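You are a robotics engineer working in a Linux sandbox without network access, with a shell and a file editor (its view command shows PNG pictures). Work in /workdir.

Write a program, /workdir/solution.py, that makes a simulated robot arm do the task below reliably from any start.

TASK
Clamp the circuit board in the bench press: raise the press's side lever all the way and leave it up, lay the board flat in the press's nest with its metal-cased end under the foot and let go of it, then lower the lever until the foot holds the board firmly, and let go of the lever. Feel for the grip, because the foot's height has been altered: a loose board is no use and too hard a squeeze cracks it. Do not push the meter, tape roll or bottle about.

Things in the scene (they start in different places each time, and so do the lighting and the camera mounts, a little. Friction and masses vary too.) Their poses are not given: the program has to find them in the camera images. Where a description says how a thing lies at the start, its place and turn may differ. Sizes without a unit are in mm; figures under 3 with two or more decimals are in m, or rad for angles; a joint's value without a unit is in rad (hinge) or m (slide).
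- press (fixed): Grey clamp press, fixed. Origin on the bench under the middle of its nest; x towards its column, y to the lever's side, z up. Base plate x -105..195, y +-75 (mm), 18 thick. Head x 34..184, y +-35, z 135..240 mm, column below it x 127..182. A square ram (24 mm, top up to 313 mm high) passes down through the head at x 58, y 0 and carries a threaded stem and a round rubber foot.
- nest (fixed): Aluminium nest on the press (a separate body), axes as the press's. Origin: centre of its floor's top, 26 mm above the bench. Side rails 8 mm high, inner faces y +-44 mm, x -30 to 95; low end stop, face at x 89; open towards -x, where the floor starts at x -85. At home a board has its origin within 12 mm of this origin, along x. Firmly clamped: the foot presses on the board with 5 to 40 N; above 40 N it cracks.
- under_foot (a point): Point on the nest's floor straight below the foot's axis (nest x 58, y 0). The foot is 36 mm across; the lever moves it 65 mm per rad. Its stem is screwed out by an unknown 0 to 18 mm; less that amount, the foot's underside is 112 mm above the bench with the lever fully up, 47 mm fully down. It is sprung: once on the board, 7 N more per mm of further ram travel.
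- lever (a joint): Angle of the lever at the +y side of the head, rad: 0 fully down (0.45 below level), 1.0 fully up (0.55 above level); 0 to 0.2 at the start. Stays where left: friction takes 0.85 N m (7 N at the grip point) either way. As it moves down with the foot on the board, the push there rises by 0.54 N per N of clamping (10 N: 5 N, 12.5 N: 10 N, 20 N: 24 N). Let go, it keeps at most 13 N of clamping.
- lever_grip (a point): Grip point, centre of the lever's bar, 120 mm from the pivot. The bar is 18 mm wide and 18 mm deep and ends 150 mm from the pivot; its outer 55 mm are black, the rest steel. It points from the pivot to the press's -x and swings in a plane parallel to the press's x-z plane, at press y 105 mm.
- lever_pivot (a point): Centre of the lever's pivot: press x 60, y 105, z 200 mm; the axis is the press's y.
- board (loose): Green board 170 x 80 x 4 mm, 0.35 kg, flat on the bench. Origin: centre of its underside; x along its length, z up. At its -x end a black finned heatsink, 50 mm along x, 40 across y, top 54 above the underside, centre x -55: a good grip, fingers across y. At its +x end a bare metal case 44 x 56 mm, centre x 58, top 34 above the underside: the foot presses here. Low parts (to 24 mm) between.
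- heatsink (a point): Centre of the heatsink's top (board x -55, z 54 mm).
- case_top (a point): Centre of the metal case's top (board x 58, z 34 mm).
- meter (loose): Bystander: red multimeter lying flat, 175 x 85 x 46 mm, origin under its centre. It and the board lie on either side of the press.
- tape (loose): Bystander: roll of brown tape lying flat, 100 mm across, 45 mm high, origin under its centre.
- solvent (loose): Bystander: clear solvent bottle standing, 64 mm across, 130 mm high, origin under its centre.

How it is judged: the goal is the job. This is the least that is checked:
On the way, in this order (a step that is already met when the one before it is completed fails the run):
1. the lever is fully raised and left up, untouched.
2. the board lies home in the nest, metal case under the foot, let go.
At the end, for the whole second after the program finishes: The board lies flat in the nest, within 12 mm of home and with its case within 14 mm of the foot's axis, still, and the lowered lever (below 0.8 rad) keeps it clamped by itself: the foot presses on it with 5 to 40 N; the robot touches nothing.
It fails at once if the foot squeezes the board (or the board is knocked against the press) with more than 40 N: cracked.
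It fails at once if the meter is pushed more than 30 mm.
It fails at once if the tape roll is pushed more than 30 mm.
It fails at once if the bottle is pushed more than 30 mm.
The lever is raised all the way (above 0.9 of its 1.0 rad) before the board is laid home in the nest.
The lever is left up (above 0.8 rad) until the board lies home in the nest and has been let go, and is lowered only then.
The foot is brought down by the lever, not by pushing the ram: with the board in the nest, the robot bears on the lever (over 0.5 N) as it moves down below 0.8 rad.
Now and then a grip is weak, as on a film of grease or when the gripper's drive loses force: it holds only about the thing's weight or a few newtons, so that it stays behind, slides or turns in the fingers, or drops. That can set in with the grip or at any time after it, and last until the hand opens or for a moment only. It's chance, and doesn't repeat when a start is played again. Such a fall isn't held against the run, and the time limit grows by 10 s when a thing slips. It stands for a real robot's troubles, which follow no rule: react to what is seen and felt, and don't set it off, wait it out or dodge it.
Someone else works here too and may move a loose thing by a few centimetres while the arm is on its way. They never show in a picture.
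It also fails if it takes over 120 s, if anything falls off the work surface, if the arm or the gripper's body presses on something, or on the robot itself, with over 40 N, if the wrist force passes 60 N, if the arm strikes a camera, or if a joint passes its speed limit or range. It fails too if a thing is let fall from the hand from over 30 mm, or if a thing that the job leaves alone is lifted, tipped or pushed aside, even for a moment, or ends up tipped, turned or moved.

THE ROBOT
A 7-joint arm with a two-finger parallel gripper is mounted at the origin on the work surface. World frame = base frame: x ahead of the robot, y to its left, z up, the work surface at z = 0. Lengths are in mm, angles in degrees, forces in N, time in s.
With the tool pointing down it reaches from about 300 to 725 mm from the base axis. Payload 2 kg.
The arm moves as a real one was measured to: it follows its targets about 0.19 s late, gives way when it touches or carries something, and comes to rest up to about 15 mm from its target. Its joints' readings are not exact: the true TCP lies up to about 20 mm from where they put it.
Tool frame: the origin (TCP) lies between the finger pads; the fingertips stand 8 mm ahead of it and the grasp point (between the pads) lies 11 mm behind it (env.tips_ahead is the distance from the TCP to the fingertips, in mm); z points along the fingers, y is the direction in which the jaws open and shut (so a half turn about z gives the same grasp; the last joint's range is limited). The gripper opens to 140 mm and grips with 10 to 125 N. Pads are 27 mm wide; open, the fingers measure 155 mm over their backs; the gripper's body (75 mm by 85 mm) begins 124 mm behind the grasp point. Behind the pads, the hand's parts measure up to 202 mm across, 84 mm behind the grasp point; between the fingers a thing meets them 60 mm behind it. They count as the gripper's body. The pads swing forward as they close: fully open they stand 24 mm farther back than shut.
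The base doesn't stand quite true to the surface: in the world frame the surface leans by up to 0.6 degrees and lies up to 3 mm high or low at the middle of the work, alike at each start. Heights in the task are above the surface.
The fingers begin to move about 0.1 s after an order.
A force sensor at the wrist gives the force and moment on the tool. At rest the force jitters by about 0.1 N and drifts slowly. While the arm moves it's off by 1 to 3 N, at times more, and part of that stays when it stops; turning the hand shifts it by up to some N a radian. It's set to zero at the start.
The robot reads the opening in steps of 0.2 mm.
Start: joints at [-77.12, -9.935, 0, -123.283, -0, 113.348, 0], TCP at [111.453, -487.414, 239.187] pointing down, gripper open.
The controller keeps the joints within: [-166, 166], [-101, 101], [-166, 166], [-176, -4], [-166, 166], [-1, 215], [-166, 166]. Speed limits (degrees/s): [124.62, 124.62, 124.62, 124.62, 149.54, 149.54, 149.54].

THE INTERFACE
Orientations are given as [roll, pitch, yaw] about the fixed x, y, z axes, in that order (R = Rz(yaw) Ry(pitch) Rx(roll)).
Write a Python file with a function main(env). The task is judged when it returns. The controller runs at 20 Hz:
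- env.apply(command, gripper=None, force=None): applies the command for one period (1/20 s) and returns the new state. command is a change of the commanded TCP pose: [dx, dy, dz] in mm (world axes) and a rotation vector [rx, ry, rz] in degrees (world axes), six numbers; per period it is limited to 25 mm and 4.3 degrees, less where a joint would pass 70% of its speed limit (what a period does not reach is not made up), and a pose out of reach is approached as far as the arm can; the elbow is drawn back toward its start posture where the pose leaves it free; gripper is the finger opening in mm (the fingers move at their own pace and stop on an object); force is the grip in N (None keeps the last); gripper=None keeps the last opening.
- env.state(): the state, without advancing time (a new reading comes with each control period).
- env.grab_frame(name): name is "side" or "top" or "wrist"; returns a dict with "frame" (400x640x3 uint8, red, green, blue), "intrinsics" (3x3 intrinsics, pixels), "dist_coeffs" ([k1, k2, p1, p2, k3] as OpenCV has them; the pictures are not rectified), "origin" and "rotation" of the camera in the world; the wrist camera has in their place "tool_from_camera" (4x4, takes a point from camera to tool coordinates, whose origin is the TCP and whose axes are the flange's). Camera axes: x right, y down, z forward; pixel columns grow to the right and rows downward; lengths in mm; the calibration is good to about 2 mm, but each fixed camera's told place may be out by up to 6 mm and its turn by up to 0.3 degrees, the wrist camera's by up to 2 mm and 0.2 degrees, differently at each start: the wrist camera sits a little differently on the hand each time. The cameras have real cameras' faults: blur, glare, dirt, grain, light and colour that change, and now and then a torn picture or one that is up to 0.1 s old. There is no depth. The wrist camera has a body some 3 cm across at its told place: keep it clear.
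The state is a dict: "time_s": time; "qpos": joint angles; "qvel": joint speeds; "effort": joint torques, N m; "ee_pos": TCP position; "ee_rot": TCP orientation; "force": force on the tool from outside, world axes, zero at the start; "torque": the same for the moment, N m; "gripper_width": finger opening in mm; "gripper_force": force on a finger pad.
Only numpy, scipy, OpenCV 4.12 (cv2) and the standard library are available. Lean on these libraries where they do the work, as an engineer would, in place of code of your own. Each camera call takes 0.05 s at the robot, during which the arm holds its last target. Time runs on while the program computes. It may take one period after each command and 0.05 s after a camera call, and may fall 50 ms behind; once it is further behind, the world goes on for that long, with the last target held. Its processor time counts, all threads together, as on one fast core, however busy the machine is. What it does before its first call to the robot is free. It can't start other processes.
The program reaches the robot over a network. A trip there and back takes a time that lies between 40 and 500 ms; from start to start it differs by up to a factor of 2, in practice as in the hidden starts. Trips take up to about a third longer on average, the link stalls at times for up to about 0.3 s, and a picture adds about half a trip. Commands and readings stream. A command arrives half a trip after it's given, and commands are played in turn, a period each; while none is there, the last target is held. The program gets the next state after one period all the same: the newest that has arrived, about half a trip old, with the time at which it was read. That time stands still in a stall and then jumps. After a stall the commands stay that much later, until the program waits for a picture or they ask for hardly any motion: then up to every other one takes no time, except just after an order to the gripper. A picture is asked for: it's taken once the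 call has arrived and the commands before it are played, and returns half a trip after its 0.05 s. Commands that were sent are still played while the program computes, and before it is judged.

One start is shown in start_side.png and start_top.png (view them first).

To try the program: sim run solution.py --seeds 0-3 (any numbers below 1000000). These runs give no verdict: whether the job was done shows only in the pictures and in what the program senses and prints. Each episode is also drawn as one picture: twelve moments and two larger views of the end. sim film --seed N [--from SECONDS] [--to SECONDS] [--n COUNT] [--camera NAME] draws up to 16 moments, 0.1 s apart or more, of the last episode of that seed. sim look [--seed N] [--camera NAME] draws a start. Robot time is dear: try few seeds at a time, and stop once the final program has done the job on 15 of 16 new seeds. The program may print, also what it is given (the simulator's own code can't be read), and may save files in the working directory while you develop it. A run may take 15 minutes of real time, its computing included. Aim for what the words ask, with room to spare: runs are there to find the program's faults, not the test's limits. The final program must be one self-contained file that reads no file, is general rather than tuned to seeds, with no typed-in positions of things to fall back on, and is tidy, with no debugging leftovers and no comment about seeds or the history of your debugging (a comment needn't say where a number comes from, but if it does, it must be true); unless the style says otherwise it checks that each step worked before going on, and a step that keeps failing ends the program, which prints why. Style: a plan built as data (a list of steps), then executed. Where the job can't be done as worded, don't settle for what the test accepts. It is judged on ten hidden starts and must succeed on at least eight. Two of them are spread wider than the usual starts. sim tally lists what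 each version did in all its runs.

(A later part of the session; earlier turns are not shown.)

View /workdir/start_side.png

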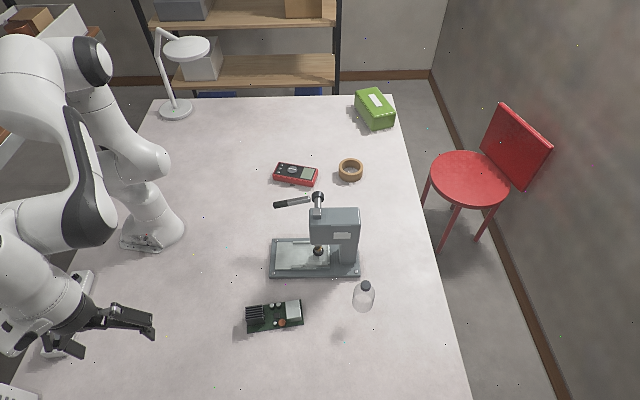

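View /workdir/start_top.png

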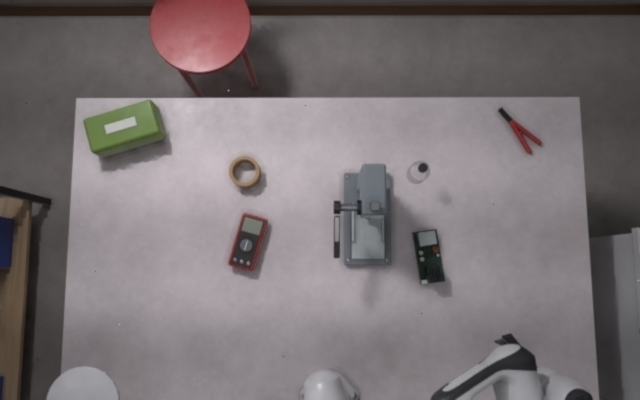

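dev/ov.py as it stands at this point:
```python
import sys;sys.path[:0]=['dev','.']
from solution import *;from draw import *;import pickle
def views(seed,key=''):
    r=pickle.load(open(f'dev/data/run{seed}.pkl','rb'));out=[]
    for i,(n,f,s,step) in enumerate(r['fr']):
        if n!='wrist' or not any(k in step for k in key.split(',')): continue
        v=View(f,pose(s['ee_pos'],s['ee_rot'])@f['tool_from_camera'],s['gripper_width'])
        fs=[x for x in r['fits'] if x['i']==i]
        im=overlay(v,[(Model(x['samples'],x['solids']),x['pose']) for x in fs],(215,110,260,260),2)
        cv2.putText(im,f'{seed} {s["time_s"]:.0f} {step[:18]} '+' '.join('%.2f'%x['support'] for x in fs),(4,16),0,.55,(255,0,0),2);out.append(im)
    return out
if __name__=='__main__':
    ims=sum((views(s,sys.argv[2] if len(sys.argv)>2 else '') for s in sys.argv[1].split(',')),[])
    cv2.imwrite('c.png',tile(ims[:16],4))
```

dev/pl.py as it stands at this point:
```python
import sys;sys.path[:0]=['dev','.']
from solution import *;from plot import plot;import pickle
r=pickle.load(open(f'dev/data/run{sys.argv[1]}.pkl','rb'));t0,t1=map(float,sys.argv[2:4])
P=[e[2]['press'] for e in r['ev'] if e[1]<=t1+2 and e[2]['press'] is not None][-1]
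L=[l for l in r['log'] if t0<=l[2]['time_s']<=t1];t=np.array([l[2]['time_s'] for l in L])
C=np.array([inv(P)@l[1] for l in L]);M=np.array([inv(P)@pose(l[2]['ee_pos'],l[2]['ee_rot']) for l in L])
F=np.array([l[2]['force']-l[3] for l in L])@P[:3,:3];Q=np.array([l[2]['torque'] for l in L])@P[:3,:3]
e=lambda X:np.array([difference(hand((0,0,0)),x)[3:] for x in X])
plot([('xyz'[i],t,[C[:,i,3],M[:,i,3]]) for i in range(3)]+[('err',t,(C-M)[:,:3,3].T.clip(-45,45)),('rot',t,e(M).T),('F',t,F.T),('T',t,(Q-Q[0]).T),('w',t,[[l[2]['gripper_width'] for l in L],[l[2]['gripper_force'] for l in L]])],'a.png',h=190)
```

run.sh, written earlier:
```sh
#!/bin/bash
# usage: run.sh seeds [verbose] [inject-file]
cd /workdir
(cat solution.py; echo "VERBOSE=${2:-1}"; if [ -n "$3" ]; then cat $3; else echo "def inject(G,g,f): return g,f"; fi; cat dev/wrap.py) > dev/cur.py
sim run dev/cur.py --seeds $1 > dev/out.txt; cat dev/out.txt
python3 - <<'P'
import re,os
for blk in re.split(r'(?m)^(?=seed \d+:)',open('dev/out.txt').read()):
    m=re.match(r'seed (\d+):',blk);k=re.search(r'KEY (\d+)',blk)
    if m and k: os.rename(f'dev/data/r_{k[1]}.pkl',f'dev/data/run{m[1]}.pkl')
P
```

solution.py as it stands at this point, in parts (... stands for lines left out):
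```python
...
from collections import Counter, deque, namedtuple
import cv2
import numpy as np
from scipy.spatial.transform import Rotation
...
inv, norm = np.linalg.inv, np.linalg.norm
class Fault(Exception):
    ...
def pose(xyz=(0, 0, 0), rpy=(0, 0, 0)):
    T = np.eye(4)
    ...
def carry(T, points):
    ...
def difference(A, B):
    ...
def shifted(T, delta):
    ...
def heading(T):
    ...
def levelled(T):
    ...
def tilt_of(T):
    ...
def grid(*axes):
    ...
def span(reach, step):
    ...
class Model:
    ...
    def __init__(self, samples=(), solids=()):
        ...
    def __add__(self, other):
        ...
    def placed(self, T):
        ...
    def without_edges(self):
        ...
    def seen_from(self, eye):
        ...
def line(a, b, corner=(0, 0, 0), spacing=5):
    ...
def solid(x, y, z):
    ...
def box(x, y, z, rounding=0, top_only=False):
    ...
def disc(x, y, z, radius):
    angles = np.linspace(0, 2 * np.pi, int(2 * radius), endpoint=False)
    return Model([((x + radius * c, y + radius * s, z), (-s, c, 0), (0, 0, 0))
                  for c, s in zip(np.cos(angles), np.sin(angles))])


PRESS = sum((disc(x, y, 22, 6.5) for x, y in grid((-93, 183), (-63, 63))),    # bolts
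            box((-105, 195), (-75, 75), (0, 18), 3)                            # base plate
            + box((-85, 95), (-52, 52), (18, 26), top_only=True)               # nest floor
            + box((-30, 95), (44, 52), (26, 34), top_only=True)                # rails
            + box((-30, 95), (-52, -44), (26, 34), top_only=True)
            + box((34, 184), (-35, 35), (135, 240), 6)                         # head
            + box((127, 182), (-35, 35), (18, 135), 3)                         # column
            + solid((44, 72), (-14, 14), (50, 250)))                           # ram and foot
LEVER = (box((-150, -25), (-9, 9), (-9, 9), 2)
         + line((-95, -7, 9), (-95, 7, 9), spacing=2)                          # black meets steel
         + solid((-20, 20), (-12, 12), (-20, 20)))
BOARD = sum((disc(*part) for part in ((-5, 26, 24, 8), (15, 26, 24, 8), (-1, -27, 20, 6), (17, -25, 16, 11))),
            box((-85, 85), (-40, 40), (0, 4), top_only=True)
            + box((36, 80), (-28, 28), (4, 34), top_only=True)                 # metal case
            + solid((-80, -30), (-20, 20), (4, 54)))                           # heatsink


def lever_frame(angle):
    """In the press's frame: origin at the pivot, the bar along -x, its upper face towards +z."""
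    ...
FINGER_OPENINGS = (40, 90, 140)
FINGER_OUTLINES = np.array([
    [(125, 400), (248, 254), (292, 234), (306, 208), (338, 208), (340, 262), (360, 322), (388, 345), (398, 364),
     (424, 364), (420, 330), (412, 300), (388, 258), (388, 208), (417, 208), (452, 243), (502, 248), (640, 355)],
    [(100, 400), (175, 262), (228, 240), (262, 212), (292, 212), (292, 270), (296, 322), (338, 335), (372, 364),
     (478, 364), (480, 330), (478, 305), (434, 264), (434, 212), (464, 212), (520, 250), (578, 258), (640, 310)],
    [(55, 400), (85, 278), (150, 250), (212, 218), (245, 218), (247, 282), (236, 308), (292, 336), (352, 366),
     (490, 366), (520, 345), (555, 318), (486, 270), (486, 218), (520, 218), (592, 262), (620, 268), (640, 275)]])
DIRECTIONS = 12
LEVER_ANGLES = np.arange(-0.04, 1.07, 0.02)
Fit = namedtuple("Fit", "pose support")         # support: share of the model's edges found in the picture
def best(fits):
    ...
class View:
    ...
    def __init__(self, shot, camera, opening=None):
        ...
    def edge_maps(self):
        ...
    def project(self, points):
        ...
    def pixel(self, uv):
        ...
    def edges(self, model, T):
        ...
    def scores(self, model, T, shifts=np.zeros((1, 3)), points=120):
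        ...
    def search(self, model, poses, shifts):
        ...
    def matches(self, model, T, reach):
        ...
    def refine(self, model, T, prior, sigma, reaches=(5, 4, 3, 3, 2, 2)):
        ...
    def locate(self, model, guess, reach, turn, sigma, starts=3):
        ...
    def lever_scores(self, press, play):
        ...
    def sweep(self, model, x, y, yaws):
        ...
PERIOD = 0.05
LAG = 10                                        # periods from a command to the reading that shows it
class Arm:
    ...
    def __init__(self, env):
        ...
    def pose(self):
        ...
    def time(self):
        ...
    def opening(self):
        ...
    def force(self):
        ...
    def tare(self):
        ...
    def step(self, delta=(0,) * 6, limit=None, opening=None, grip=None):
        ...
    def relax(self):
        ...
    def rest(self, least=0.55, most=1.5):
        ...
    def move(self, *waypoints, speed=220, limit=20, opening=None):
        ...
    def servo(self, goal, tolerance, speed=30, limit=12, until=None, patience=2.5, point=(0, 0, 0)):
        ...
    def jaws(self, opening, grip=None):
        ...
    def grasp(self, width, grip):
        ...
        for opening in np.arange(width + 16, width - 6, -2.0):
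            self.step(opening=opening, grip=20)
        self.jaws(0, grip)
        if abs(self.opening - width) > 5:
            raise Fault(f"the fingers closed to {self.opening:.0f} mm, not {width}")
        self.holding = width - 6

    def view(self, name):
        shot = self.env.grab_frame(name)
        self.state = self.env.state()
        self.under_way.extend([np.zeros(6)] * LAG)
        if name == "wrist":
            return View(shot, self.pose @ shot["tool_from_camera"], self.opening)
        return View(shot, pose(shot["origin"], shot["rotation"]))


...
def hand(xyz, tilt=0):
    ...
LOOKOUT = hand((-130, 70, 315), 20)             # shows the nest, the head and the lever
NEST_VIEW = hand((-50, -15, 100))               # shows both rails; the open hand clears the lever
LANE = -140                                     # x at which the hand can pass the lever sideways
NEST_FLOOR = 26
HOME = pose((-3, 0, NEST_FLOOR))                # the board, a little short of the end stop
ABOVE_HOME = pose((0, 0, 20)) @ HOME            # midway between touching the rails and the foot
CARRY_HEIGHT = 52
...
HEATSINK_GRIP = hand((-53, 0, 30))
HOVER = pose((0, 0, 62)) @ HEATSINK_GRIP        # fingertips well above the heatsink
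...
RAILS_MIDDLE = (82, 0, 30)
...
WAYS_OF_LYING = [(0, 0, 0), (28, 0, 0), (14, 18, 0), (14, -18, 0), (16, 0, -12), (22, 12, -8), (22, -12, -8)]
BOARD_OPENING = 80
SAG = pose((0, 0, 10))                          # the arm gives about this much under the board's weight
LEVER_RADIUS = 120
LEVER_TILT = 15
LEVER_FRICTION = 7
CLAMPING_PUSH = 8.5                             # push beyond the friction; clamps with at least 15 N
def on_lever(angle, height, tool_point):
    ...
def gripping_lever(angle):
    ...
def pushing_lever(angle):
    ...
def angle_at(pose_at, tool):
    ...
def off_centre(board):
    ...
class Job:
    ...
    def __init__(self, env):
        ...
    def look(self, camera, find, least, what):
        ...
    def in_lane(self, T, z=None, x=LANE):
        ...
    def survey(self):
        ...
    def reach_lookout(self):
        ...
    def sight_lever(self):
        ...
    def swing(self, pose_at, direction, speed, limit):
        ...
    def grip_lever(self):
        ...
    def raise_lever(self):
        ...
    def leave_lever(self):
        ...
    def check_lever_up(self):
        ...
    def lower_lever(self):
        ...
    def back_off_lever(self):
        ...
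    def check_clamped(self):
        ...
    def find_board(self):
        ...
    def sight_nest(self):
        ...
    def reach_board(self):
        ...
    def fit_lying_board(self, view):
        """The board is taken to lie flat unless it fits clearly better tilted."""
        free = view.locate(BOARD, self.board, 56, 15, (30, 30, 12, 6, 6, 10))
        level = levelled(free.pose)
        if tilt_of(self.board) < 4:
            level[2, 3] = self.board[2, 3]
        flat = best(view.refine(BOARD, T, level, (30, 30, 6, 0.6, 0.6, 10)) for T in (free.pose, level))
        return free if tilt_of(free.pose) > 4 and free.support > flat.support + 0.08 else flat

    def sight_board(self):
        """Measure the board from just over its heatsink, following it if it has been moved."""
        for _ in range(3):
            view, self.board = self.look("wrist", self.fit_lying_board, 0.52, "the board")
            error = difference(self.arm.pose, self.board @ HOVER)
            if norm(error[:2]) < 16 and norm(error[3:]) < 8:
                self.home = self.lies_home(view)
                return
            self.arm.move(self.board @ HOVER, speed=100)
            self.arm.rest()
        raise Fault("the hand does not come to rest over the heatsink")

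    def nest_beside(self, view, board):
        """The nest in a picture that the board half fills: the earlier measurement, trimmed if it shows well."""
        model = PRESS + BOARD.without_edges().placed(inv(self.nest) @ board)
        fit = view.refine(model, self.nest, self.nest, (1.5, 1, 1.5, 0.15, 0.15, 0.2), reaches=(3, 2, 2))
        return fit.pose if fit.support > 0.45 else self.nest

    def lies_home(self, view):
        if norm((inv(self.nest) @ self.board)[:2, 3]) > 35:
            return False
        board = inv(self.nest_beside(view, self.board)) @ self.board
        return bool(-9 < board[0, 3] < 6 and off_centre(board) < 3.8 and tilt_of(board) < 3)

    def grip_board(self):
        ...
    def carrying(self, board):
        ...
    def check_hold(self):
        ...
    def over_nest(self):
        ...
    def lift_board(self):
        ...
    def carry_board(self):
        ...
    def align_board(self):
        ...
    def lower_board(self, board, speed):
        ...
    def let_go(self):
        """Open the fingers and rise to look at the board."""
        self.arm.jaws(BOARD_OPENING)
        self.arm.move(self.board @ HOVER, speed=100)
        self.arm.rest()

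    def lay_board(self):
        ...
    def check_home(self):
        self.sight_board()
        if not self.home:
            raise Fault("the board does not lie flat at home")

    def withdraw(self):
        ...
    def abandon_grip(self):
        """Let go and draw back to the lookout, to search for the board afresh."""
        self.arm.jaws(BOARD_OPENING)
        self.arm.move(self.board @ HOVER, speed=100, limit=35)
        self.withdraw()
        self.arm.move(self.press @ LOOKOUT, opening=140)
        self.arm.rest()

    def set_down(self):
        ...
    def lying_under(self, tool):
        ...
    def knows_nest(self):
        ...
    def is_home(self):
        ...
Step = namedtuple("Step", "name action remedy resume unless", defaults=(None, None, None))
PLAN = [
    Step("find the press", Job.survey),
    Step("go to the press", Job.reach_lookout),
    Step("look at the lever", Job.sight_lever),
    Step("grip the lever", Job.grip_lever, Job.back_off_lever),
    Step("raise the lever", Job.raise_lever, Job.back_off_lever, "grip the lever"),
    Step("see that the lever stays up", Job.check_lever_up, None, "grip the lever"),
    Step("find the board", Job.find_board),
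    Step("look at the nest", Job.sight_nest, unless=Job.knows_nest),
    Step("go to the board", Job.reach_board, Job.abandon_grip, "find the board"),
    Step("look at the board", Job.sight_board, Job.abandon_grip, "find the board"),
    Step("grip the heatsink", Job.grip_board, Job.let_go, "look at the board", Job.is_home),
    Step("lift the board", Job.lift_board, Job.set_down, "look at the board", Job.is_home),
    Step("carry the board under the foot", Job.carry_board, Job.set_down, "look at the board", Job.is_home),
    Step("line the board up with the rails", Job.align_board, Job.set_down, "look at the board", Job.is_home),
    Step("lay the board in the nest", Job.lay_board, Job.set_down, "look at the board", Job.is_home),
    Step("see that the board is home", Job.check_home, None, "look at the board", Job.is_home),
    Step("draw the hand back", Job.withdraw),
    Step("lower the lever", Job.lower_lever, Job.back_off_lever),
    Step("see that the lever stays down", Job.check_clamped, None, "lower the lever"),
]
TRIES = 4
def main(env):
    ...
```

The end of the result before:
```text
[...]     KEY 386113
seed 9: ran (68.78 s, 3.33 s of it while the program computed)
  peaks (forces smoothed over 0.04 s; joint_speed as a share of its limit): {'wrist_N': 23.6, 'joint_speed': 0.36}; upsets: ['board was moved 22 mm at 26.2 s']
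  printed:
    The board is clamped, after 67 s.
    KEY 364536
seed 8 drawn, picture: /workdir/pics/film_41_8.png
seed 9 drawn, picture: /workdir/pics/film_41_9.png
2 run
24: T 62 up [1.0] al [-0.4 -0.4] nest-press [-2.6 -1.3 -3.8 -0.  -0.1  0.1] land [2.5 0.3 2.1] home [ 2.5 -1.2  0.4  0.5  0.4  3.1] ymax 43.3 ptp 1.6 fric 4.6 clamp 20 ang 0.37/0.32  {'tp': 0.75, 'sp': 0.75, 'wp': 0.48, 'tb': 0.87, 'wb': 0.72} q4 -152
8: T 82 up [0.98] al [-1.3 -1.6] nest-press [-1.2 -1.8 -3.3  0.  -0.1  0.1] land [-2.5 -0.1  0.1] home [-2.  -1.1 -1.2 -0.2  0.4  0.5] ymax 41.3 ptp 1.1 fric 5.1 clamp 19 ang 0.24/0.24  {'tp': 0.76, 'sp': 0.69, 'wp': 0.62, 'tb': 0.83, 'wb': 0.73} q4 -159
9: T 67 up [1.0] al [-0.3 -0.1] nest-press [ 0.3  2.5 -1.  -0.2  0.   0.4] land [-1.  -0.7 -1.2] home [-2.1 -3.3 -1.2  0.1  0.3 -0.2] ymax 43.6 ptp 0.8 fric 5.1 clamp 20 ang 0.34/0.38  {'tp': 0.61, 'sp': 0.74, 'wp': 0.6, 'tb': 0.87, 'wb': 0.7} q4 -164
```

```bash
cd /workdir; python3 - <<'E'
import sys;sys.path.insert(0,'dev')
from ov import *
k='line,home,look at the n'
a=views(24,k+',look at the b');b=views(8,k);c=views(9,k)
print(len(a),len(b),len(c))
cv2.imwrite('c.png',tile(a[:4]+b[:4]+(b[-1:]+c)[:4],4))
E
python3 dev/pl.py 9 40 54
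```

View /workdir/c.png

View /workdir/a.png

```text
4 5 3
```

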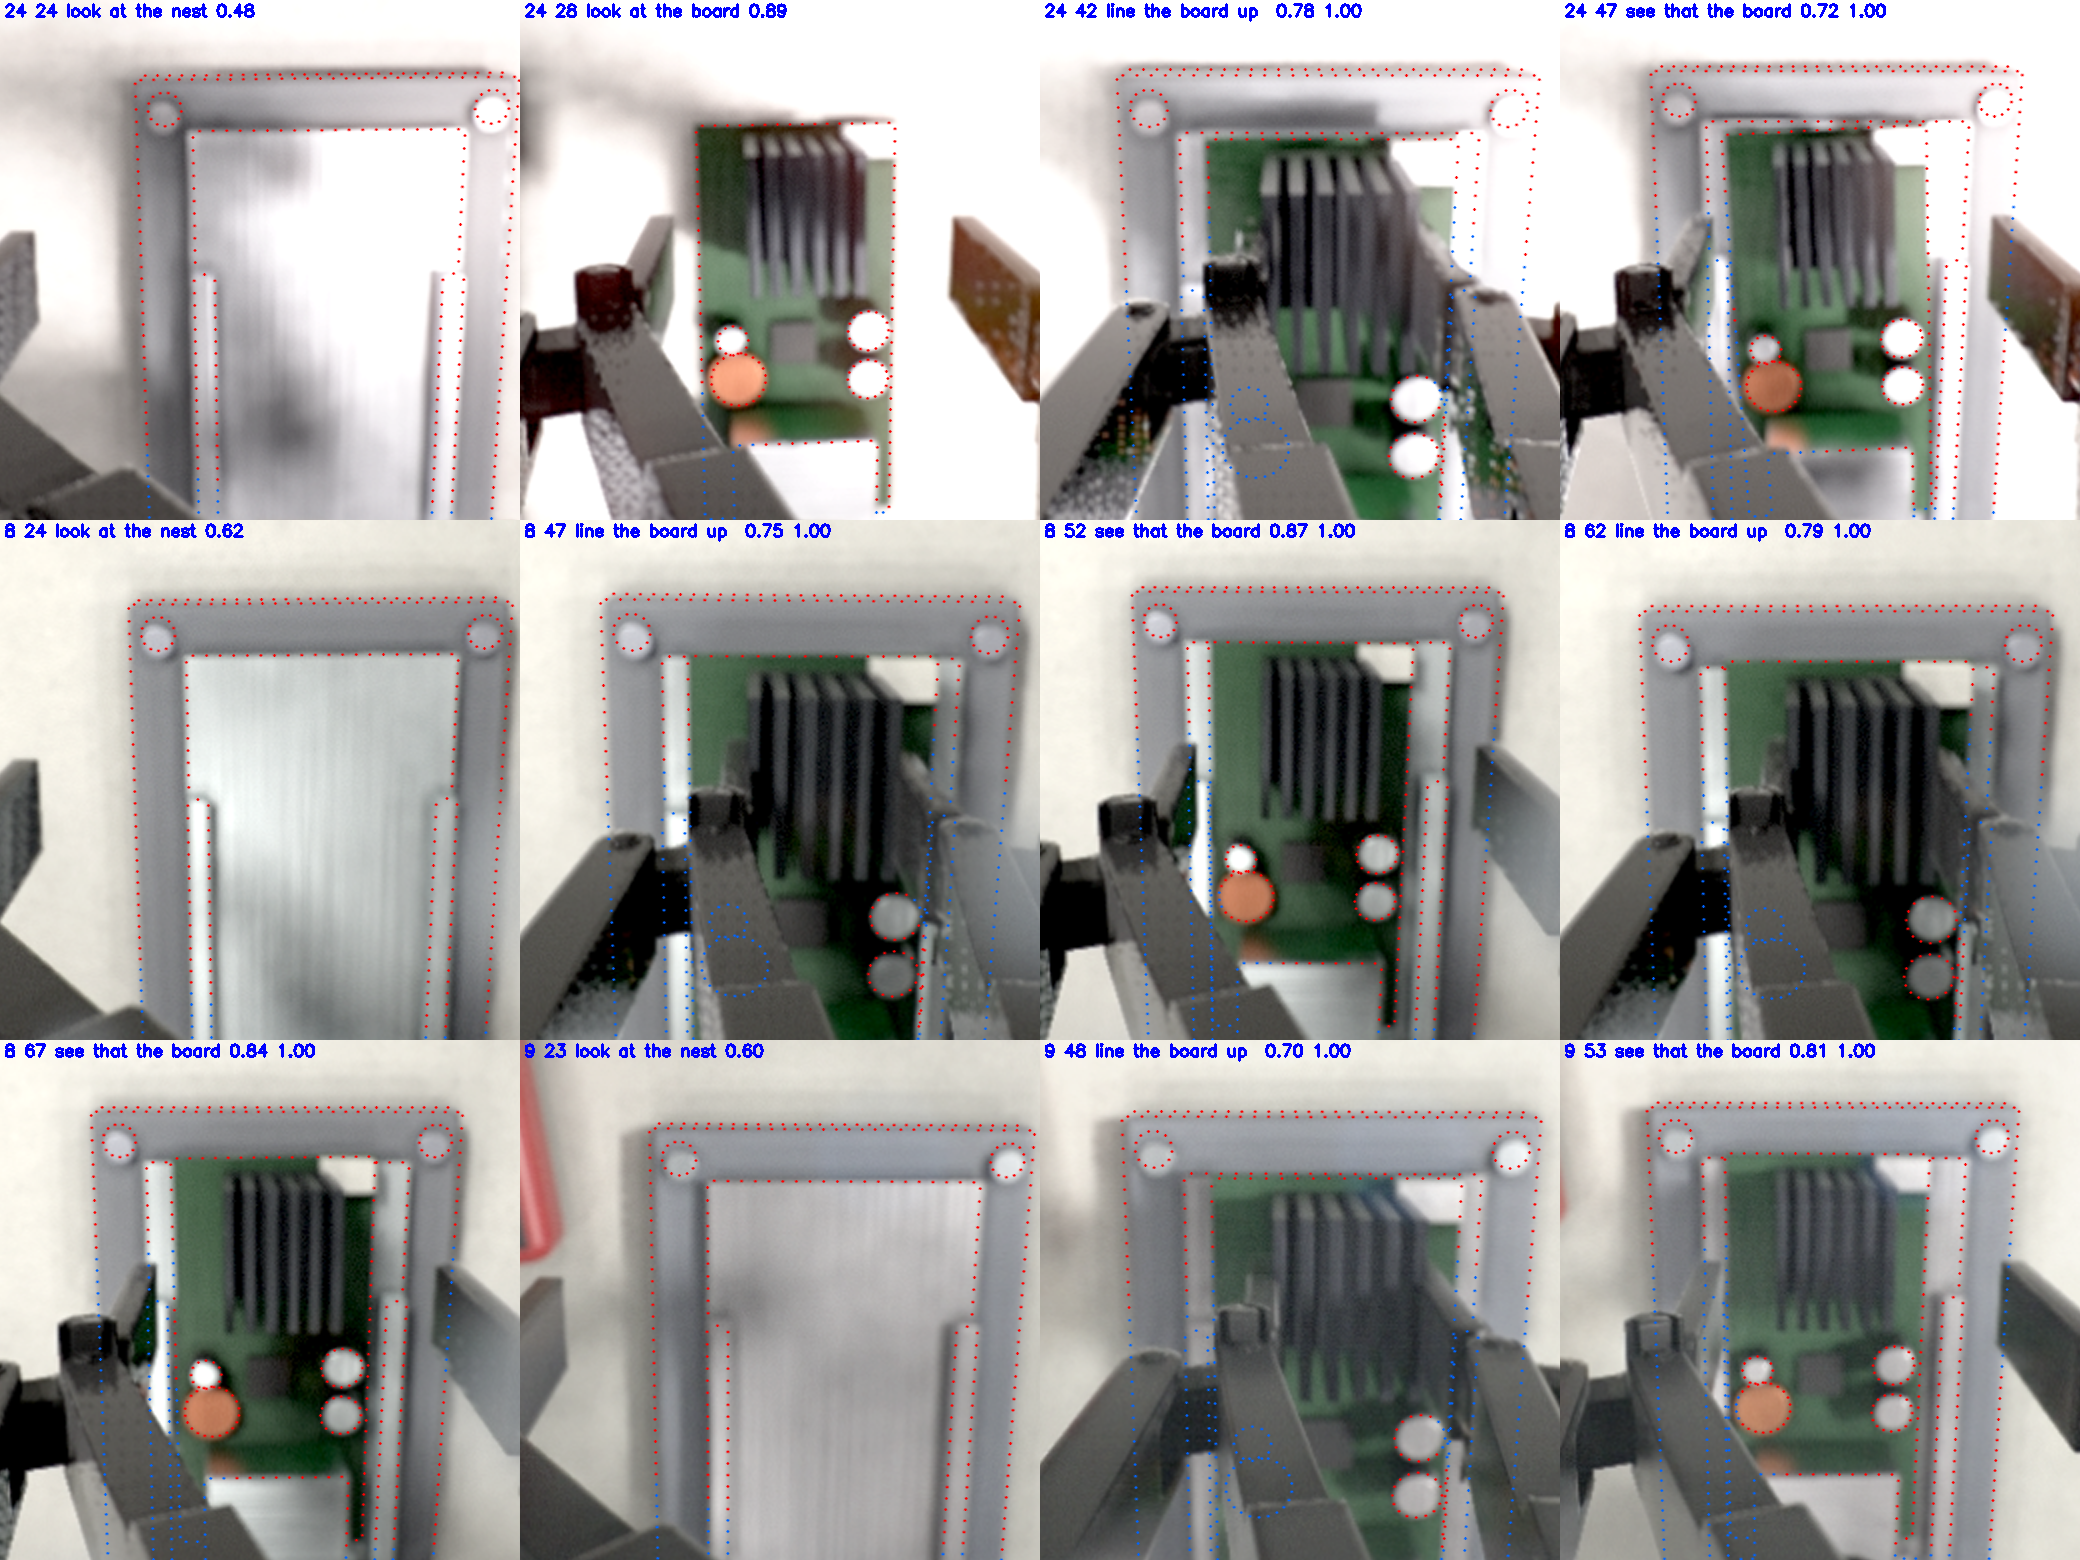

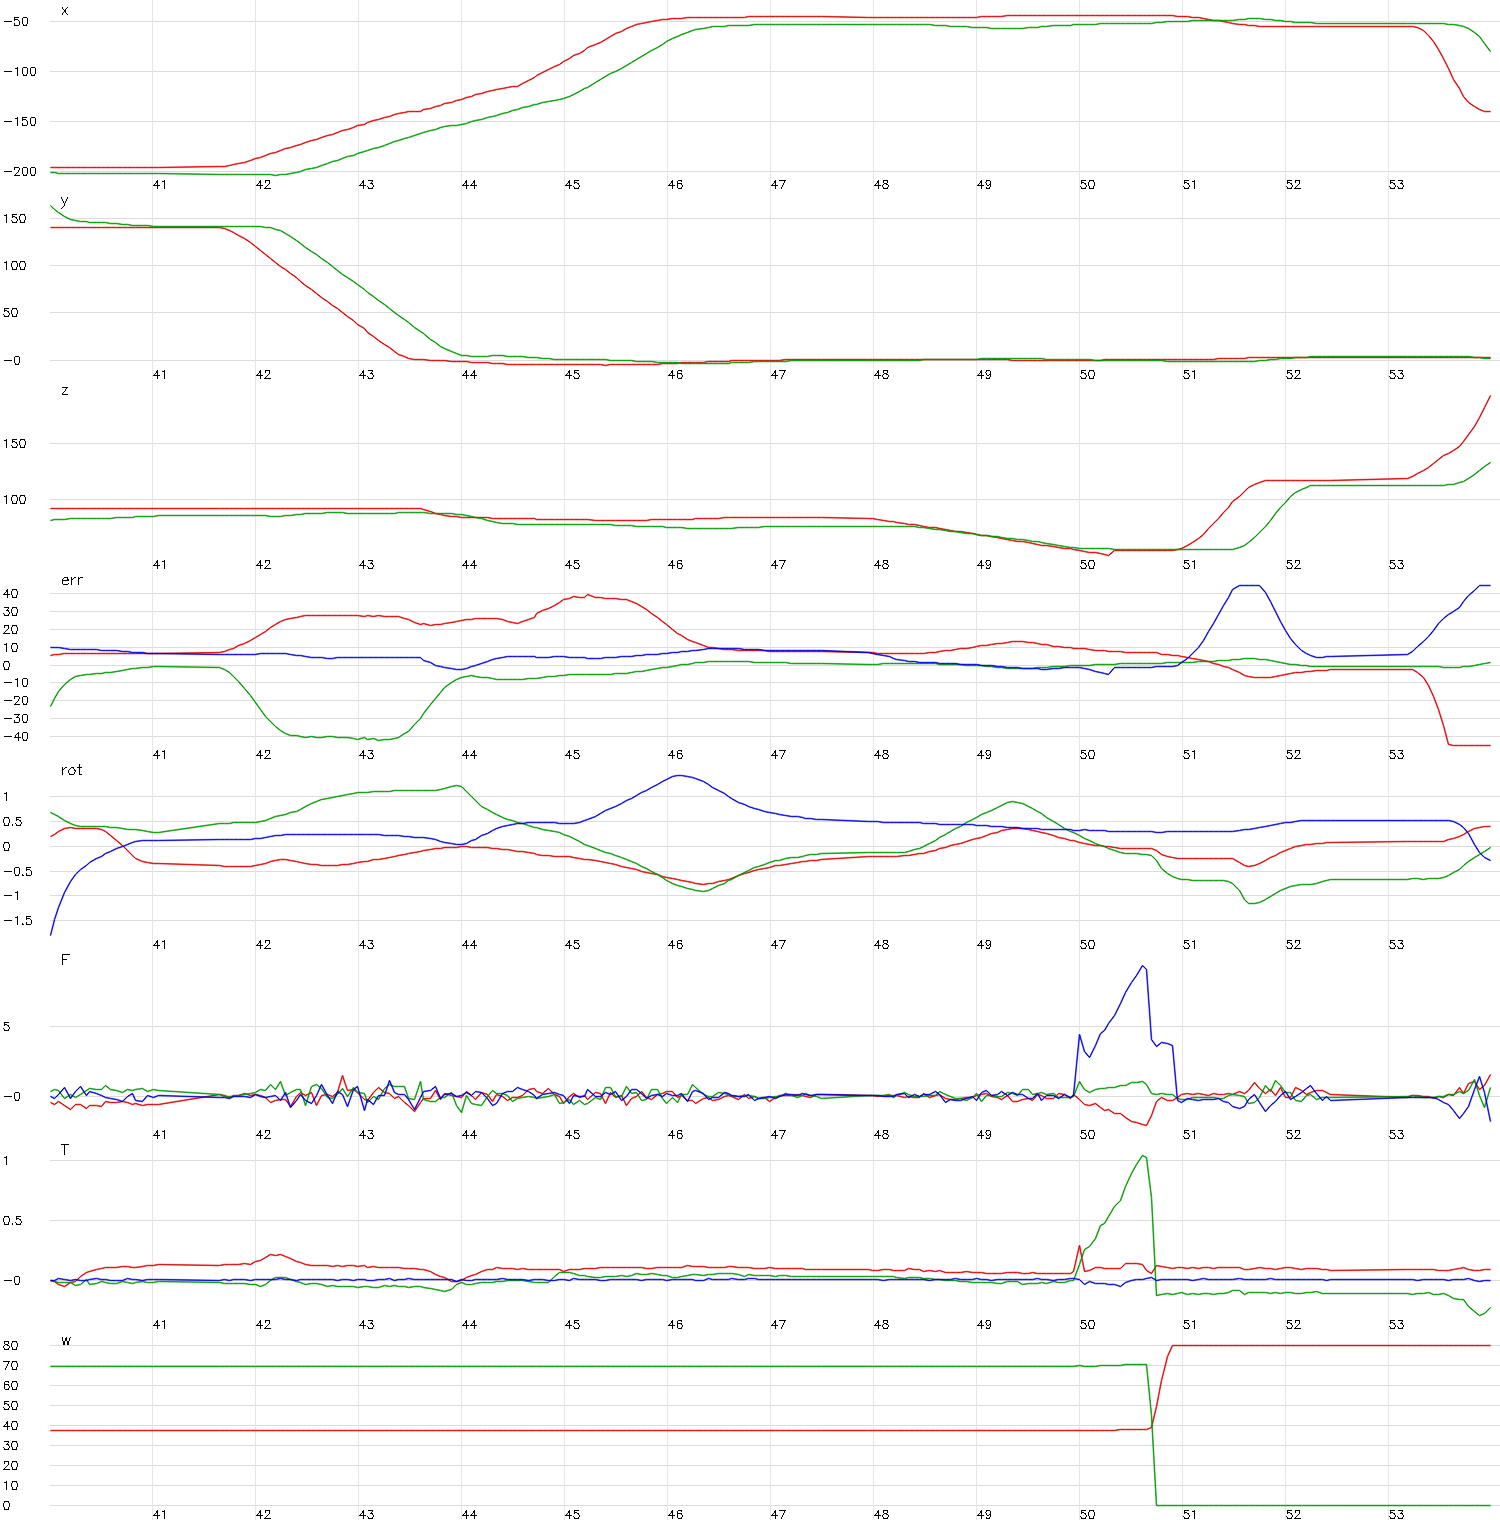

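```bash
cd /workdir; cat > dev/cal.py <<'E'
import sys;sys.path[:0]=['dev','.']
from solution import *;import pickle,glob
from scipy.optimize import least_squares
np.set_printoptions(precision=2,suppress=True,linewidth=200)
V=[]
for fn in glob.glob('dev/data/run*.pkl'):
    r=pickle.load(open(fn,'rb'));n=0
    P=[e[2]['press'] for e in r['ev'] if e[2]['press'] is not None][-1]
    for x in r['fits']:
        nm,f,s,st=r['fr'][x['i']]
        if nm=='wrist' and x['kind']=='board' and ('look at the b' in st or 'home' in st or 'lift' in st) and x['support']>.78 and n<4:
            v=View(f,x['camera'],s['gripper_width']);T=x['pose'].copy()
            if 'lift' not in st: T[:3,:3]=P[:3,:3]@pose(rpy=(0,0,heading(inv(P)@T)))[:3,:3]
            V.append([v,v.refine(BOARD,x['pose'],T,(30,30,30,.2,.2,9)).pose,T]);n+=1
o=pickle.load(open('dev/data/p3_-42.pkl','rb'))
for i in (4,5):
    _,f,s=o['fr'][i];v=View(f,pose(s['ee_pos'],s['ee_rot'])@f['tool_from_camera'],s['gripper_width'])
    T=v.locate(BOARD,o['TB'],35,5,(30,30,10,.3,.3,5)).pose;V.append([v,T,T])
print(len(V))
D=np.array([(-5, 26, 24, 8), (15, 26, 24, 8), (-1, -27, 20, 6), (17, -25, 16, 11)],float)
fix=box((-85, 85), (-40, 40), (0, 4), top_only=True)+ box((36, 80), (-28, 28), (4, 34), top_only=True)+ solid((-80, -30), (-20, 20), (4, 54))
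for it in range(5):
    M=sum((disc(*d) for d in D),fix)
    for e in V: e[1]=e[0].refine(M,e[1],e[2],(30,30,30,.2,.2,9),(3,2,2)).pose
    for k,d in enumerate(D):
        A=[];b=[]
        for v,T,_ in V:
            try: w,n,off,c=v.matches(disc(*d)+fix.without_edges(),T,2)
            except Fault: continue
            uv=v.project(w);rad=w-carry(T,d[:3]);rad/=d[3]
            J=np.stack([((v.project(w+a)-uv)*n).sum(1) for a in (T[:3,0],T[:3,1],T[:3,2],rad)],1)
            wt=c/(1+off**2);A.append(J*wt[:,None]);b.append(off*wt)
        A=np.vstack(A+[np.diag([0,0,1.,0])]);b=np.concatenate(b+[[0]]);D[k]+=np.linalg.lstsq(A,b,rcond=None)[0]
print(D)
for m in (BOARD,M):
    X=np.array([np.r_[difference(T,f.pose),f.support] for v,T,_ in V for f in [v.refine(m,T,T,(30,30,12,6,6,10))]]);print(X.mean(0),X.std(0))
for a,b in (((-85,-40,4),(-85,40,4)),((-85,-40,4),(85,-40,4)),((-85,40,4),(85,40,4)),((36,-28,34),(36,28,34)),((36,28,34),(80,28,34))):
    R=[]
    for v,T,_ in V:
        try: w,n,off,c=v.matches(line(a,b,spacing=2)+fix.without_edges(),T,3);R.append(np.median(off*np.sign(n.sum(1))))
        except (Fault,ValueError): pass
    print(a,b,np.mean(R),np.std(R))
E
python3 dev/cal.py
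```

```text
18
Traceback (most recent call last):
  File "/workdir/dev/cal.py", line 33, in <module>
    A=np.vstack(A+[np.diag([0,0,1.,0])]);b=np.concatenate(b+[[0]]);D[k]+=np.linalg.lstsq(A,b,rcond=None)[0]
                                                                         ~~~~~~~~~~~~~~~^^^^^^^^^^^^^^^^
numpy.linalg.LinAlgError: Incompatible dimensions
```

```bash
cd /workdir; sed -i 's/b+\[\[0\]\]/b+[[0]*4]/' dev/cal.py; python3 dev/cal.py
```

```text
18
[[ -4.89  26.6   23.79   7.87]
 [ 15.36  26.58  23.56   7.75]
 [ -0.91 -27.38  19.85   5.81]
 [ 18.79 -25.43  13.53  11.4 ]]
[ 0.06 -0.08  0.74 -1.14 -0.92 -0.19  0.87] [0.32 0.21 0.38 1.03 1.2  0.29 0.05]
[ 0.18 -0.04  0.02 -0.38 -0.79 -0.1   0.9 ] [0.27 0.16 0.32 1.04 0.85 0.24 0.05]
(-85, -40, 4) (-85, 40, 4) -0.16076531335980776 0.21740540096982516
(-85, -40, 4) (85, -40, 4) 0.3936189235218033 0.3916270809881793
(-85, 40, 4) (85, 40, 4) 0.005782017657901779 0.3582253456852602
(36, -28, 34) (36, 28, 34) 0.04498061386716152 0.28019460067399443
(36, 28, 34) (80, 28, 34) 1.0138436354992952 0.731797579523134
```

```bash
cd /workdir; python3 - <<'E'
exec(open('dev/ed.py').read())
rep("""BOARD = sum((disc(*part) for part in ((-5, 26, 24, 8), (15, 26, 24, 8), (-1, -27, 20, 6), (17, -25, 16, 11))),
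""","""ROUND_PARTS = [(-5, 26.6, 24, 8), (15.2, 26.6, 24, 8), (-1, -27.4, 20, 6), (18.8, -25.4, 13.5, 11.4)]
BOARD = sum((disc(*part) for part in ROUND_PARTS),
""")
rep("if tilt_of(self.board) < 4:","if tilt_of(self.board) < 5:")
rep("tilt_of(free.pose) > 4 and","tilt_of(free.pose) > 5 and")
rep('''    def view(self, name):''','''    def release(self, opening):
        """Ease the fingers apart first: snapping them open kicks the thing aside."""
        self.holding, width = None, self.opening
        for extra in np.arange(-2, 8, 0.8):
            self.step(opening=max(width + extra, 0), grip=10)
        self.jaws(opening, 30)

    def view(self, name):''')
rep('''        self.arm.jaws(BOARD_OPENING)
        self.arm.move(self.board @ HOVER, speed=100)
''','''        self.arm.release(BOARD_OPENING)
        self.arm.move(self.board @ HOVER, speed=100)
''')
rep("    def sight_board(self):","    def sight_board(self, stray=3.3):")
rep("self.lies_home(view)\n","self.lies_home(view, stray)\n")
rep("def lies_home(self, view):","def lies_home(self, view, stray):")
rep("off_centre(board) < 3.8","off_centre(board) < stray")
rep('''        self.sight_board()
        if not self.home''','''        self.sight_board(stray=4.6)                 # once laid between the rails it may rest against one
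        if not self.home''')
save()
E
dev/run.sh 30-33 0; python3 dev/sum.py 30 31 32 33
```

```text
seed 30: ran (65.42 s, 3.42 s of it while the program computed)
  peaks (forces smoothed over 0.04 s; joint_speed as a share of its limit): {'wrist_N': 19.7, 'joint_speed': 0.42}
  printed:
    The board is clamped, after 64 s.
    KEY 367684
seed 31: ran (65.78 s, 3.27 s of it while the program computed)
  peaks (forces smoothed over 0.04 s; joint_speed as a share of its limit): {'wrist_N': 25.89, 'joint_speed': 0.45}; upsets: ['board was moved 18 mm at 25.5 s']
  printed:
    The board is clamped, after 64 s.
    KEY 365916
seed 32: ran (63.7 s, 3.43 s of it while the program computed)
  peaks (forces smoothed over 0.04 s; joint_speed as a share of its limit): {'wrist_N': 26.72, 'joint_speed': 0.41}
  printed:
    The board is clamped, after 62 s.
    KEY 379805
seed 33: ran (68.62 s, 3.48 s of it while the program computed)
  peaks (forces smoothed over 0.04 s; joint_speed as a share of its limit): {'wrist_N': 26.71, 'joint_speed': 0.41}; upsets: ['board was moved 18 mm at 26.6 s']
  printed:
    The board is clamped, after 67 s.
    KEY 384982
seed 30 drawn, picture: /workdir/pics/film_45_30.png
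seed 31 drawn, picture: /workdir/pics/film_45_31.png
seed 32 drawn, picture: /workdir/pics/film_45_32.png
seed 33 drawn, picture: /workdir/pics/film_45_33.png
4 run
30: T 64 up [0.96] al [-0.7 -0.3] nest-press [-2.   0.6 -4.2 -0.   0.   0.2] land [-0.6 -0.  -3.3] home [-1.9 -2.2 -2.5  0.4 -0.1  0. ] ymax 42.2 ptp 0.9 fric 4.7 clamp 19 ang 0.38/0.42  {'tp': 0.69, 'sp': 0.72, 'wp': 0.51, 'tb': 0.84, 'wb': 0.79} q4 -158
31: T 64 up [0.98] al [0.9 0.4] nest-press [-1.8 -3.1 -2.3  0.1 -0.   0.1] land [ 1.3  0.1 -4.8] home [ 3.4 -0.8 -3.7 -0.1  0.2 -0.5] ymax 41.5 ptp 0.5 fric 4.6 clamp 20 ang 0.29/0.32  {'tp': 0.63, 'sp': 0.74, 'wp': 0.56, 'tb': 0.86, 'wb': 0.74} q4 -156
32: T 62 up [1.0] al [0.3 0.1] nest-press [-3.2 -1.7 -3.3 -0.1  0.   0.1] land [ 0.3  1.2 -1.1] home [-1.  -1.7 -1.2 -0.   0.8 -0.2] ymax 42.0 ptp 1.6 fric 5.3 clamp 18 ang 0.19/0.22  {'tp': 0.69, 'sp': 0.7, 'wp': 0.6, 'tb': 0.77, 'wb': 0.74} q4 -149
33: T 67 up [1.0] al [ 0.8 -0.5] nest-press [-3.8 -2.  -0.4  0.   0.1  0.2] land [ 1.8  0.8 -4. ] home [ 1.3 -0.5 -3.5  0.1  0.5  0.1] ymax 40.6 ptp 1.1 fric 4.8 clamp 19 ang 0.22/0.20  {'tp': 0.6, 'sp': 0.64, 'wp': 0.62, 'tb': 0.89, 'wb': 0.77} q4 -159
```

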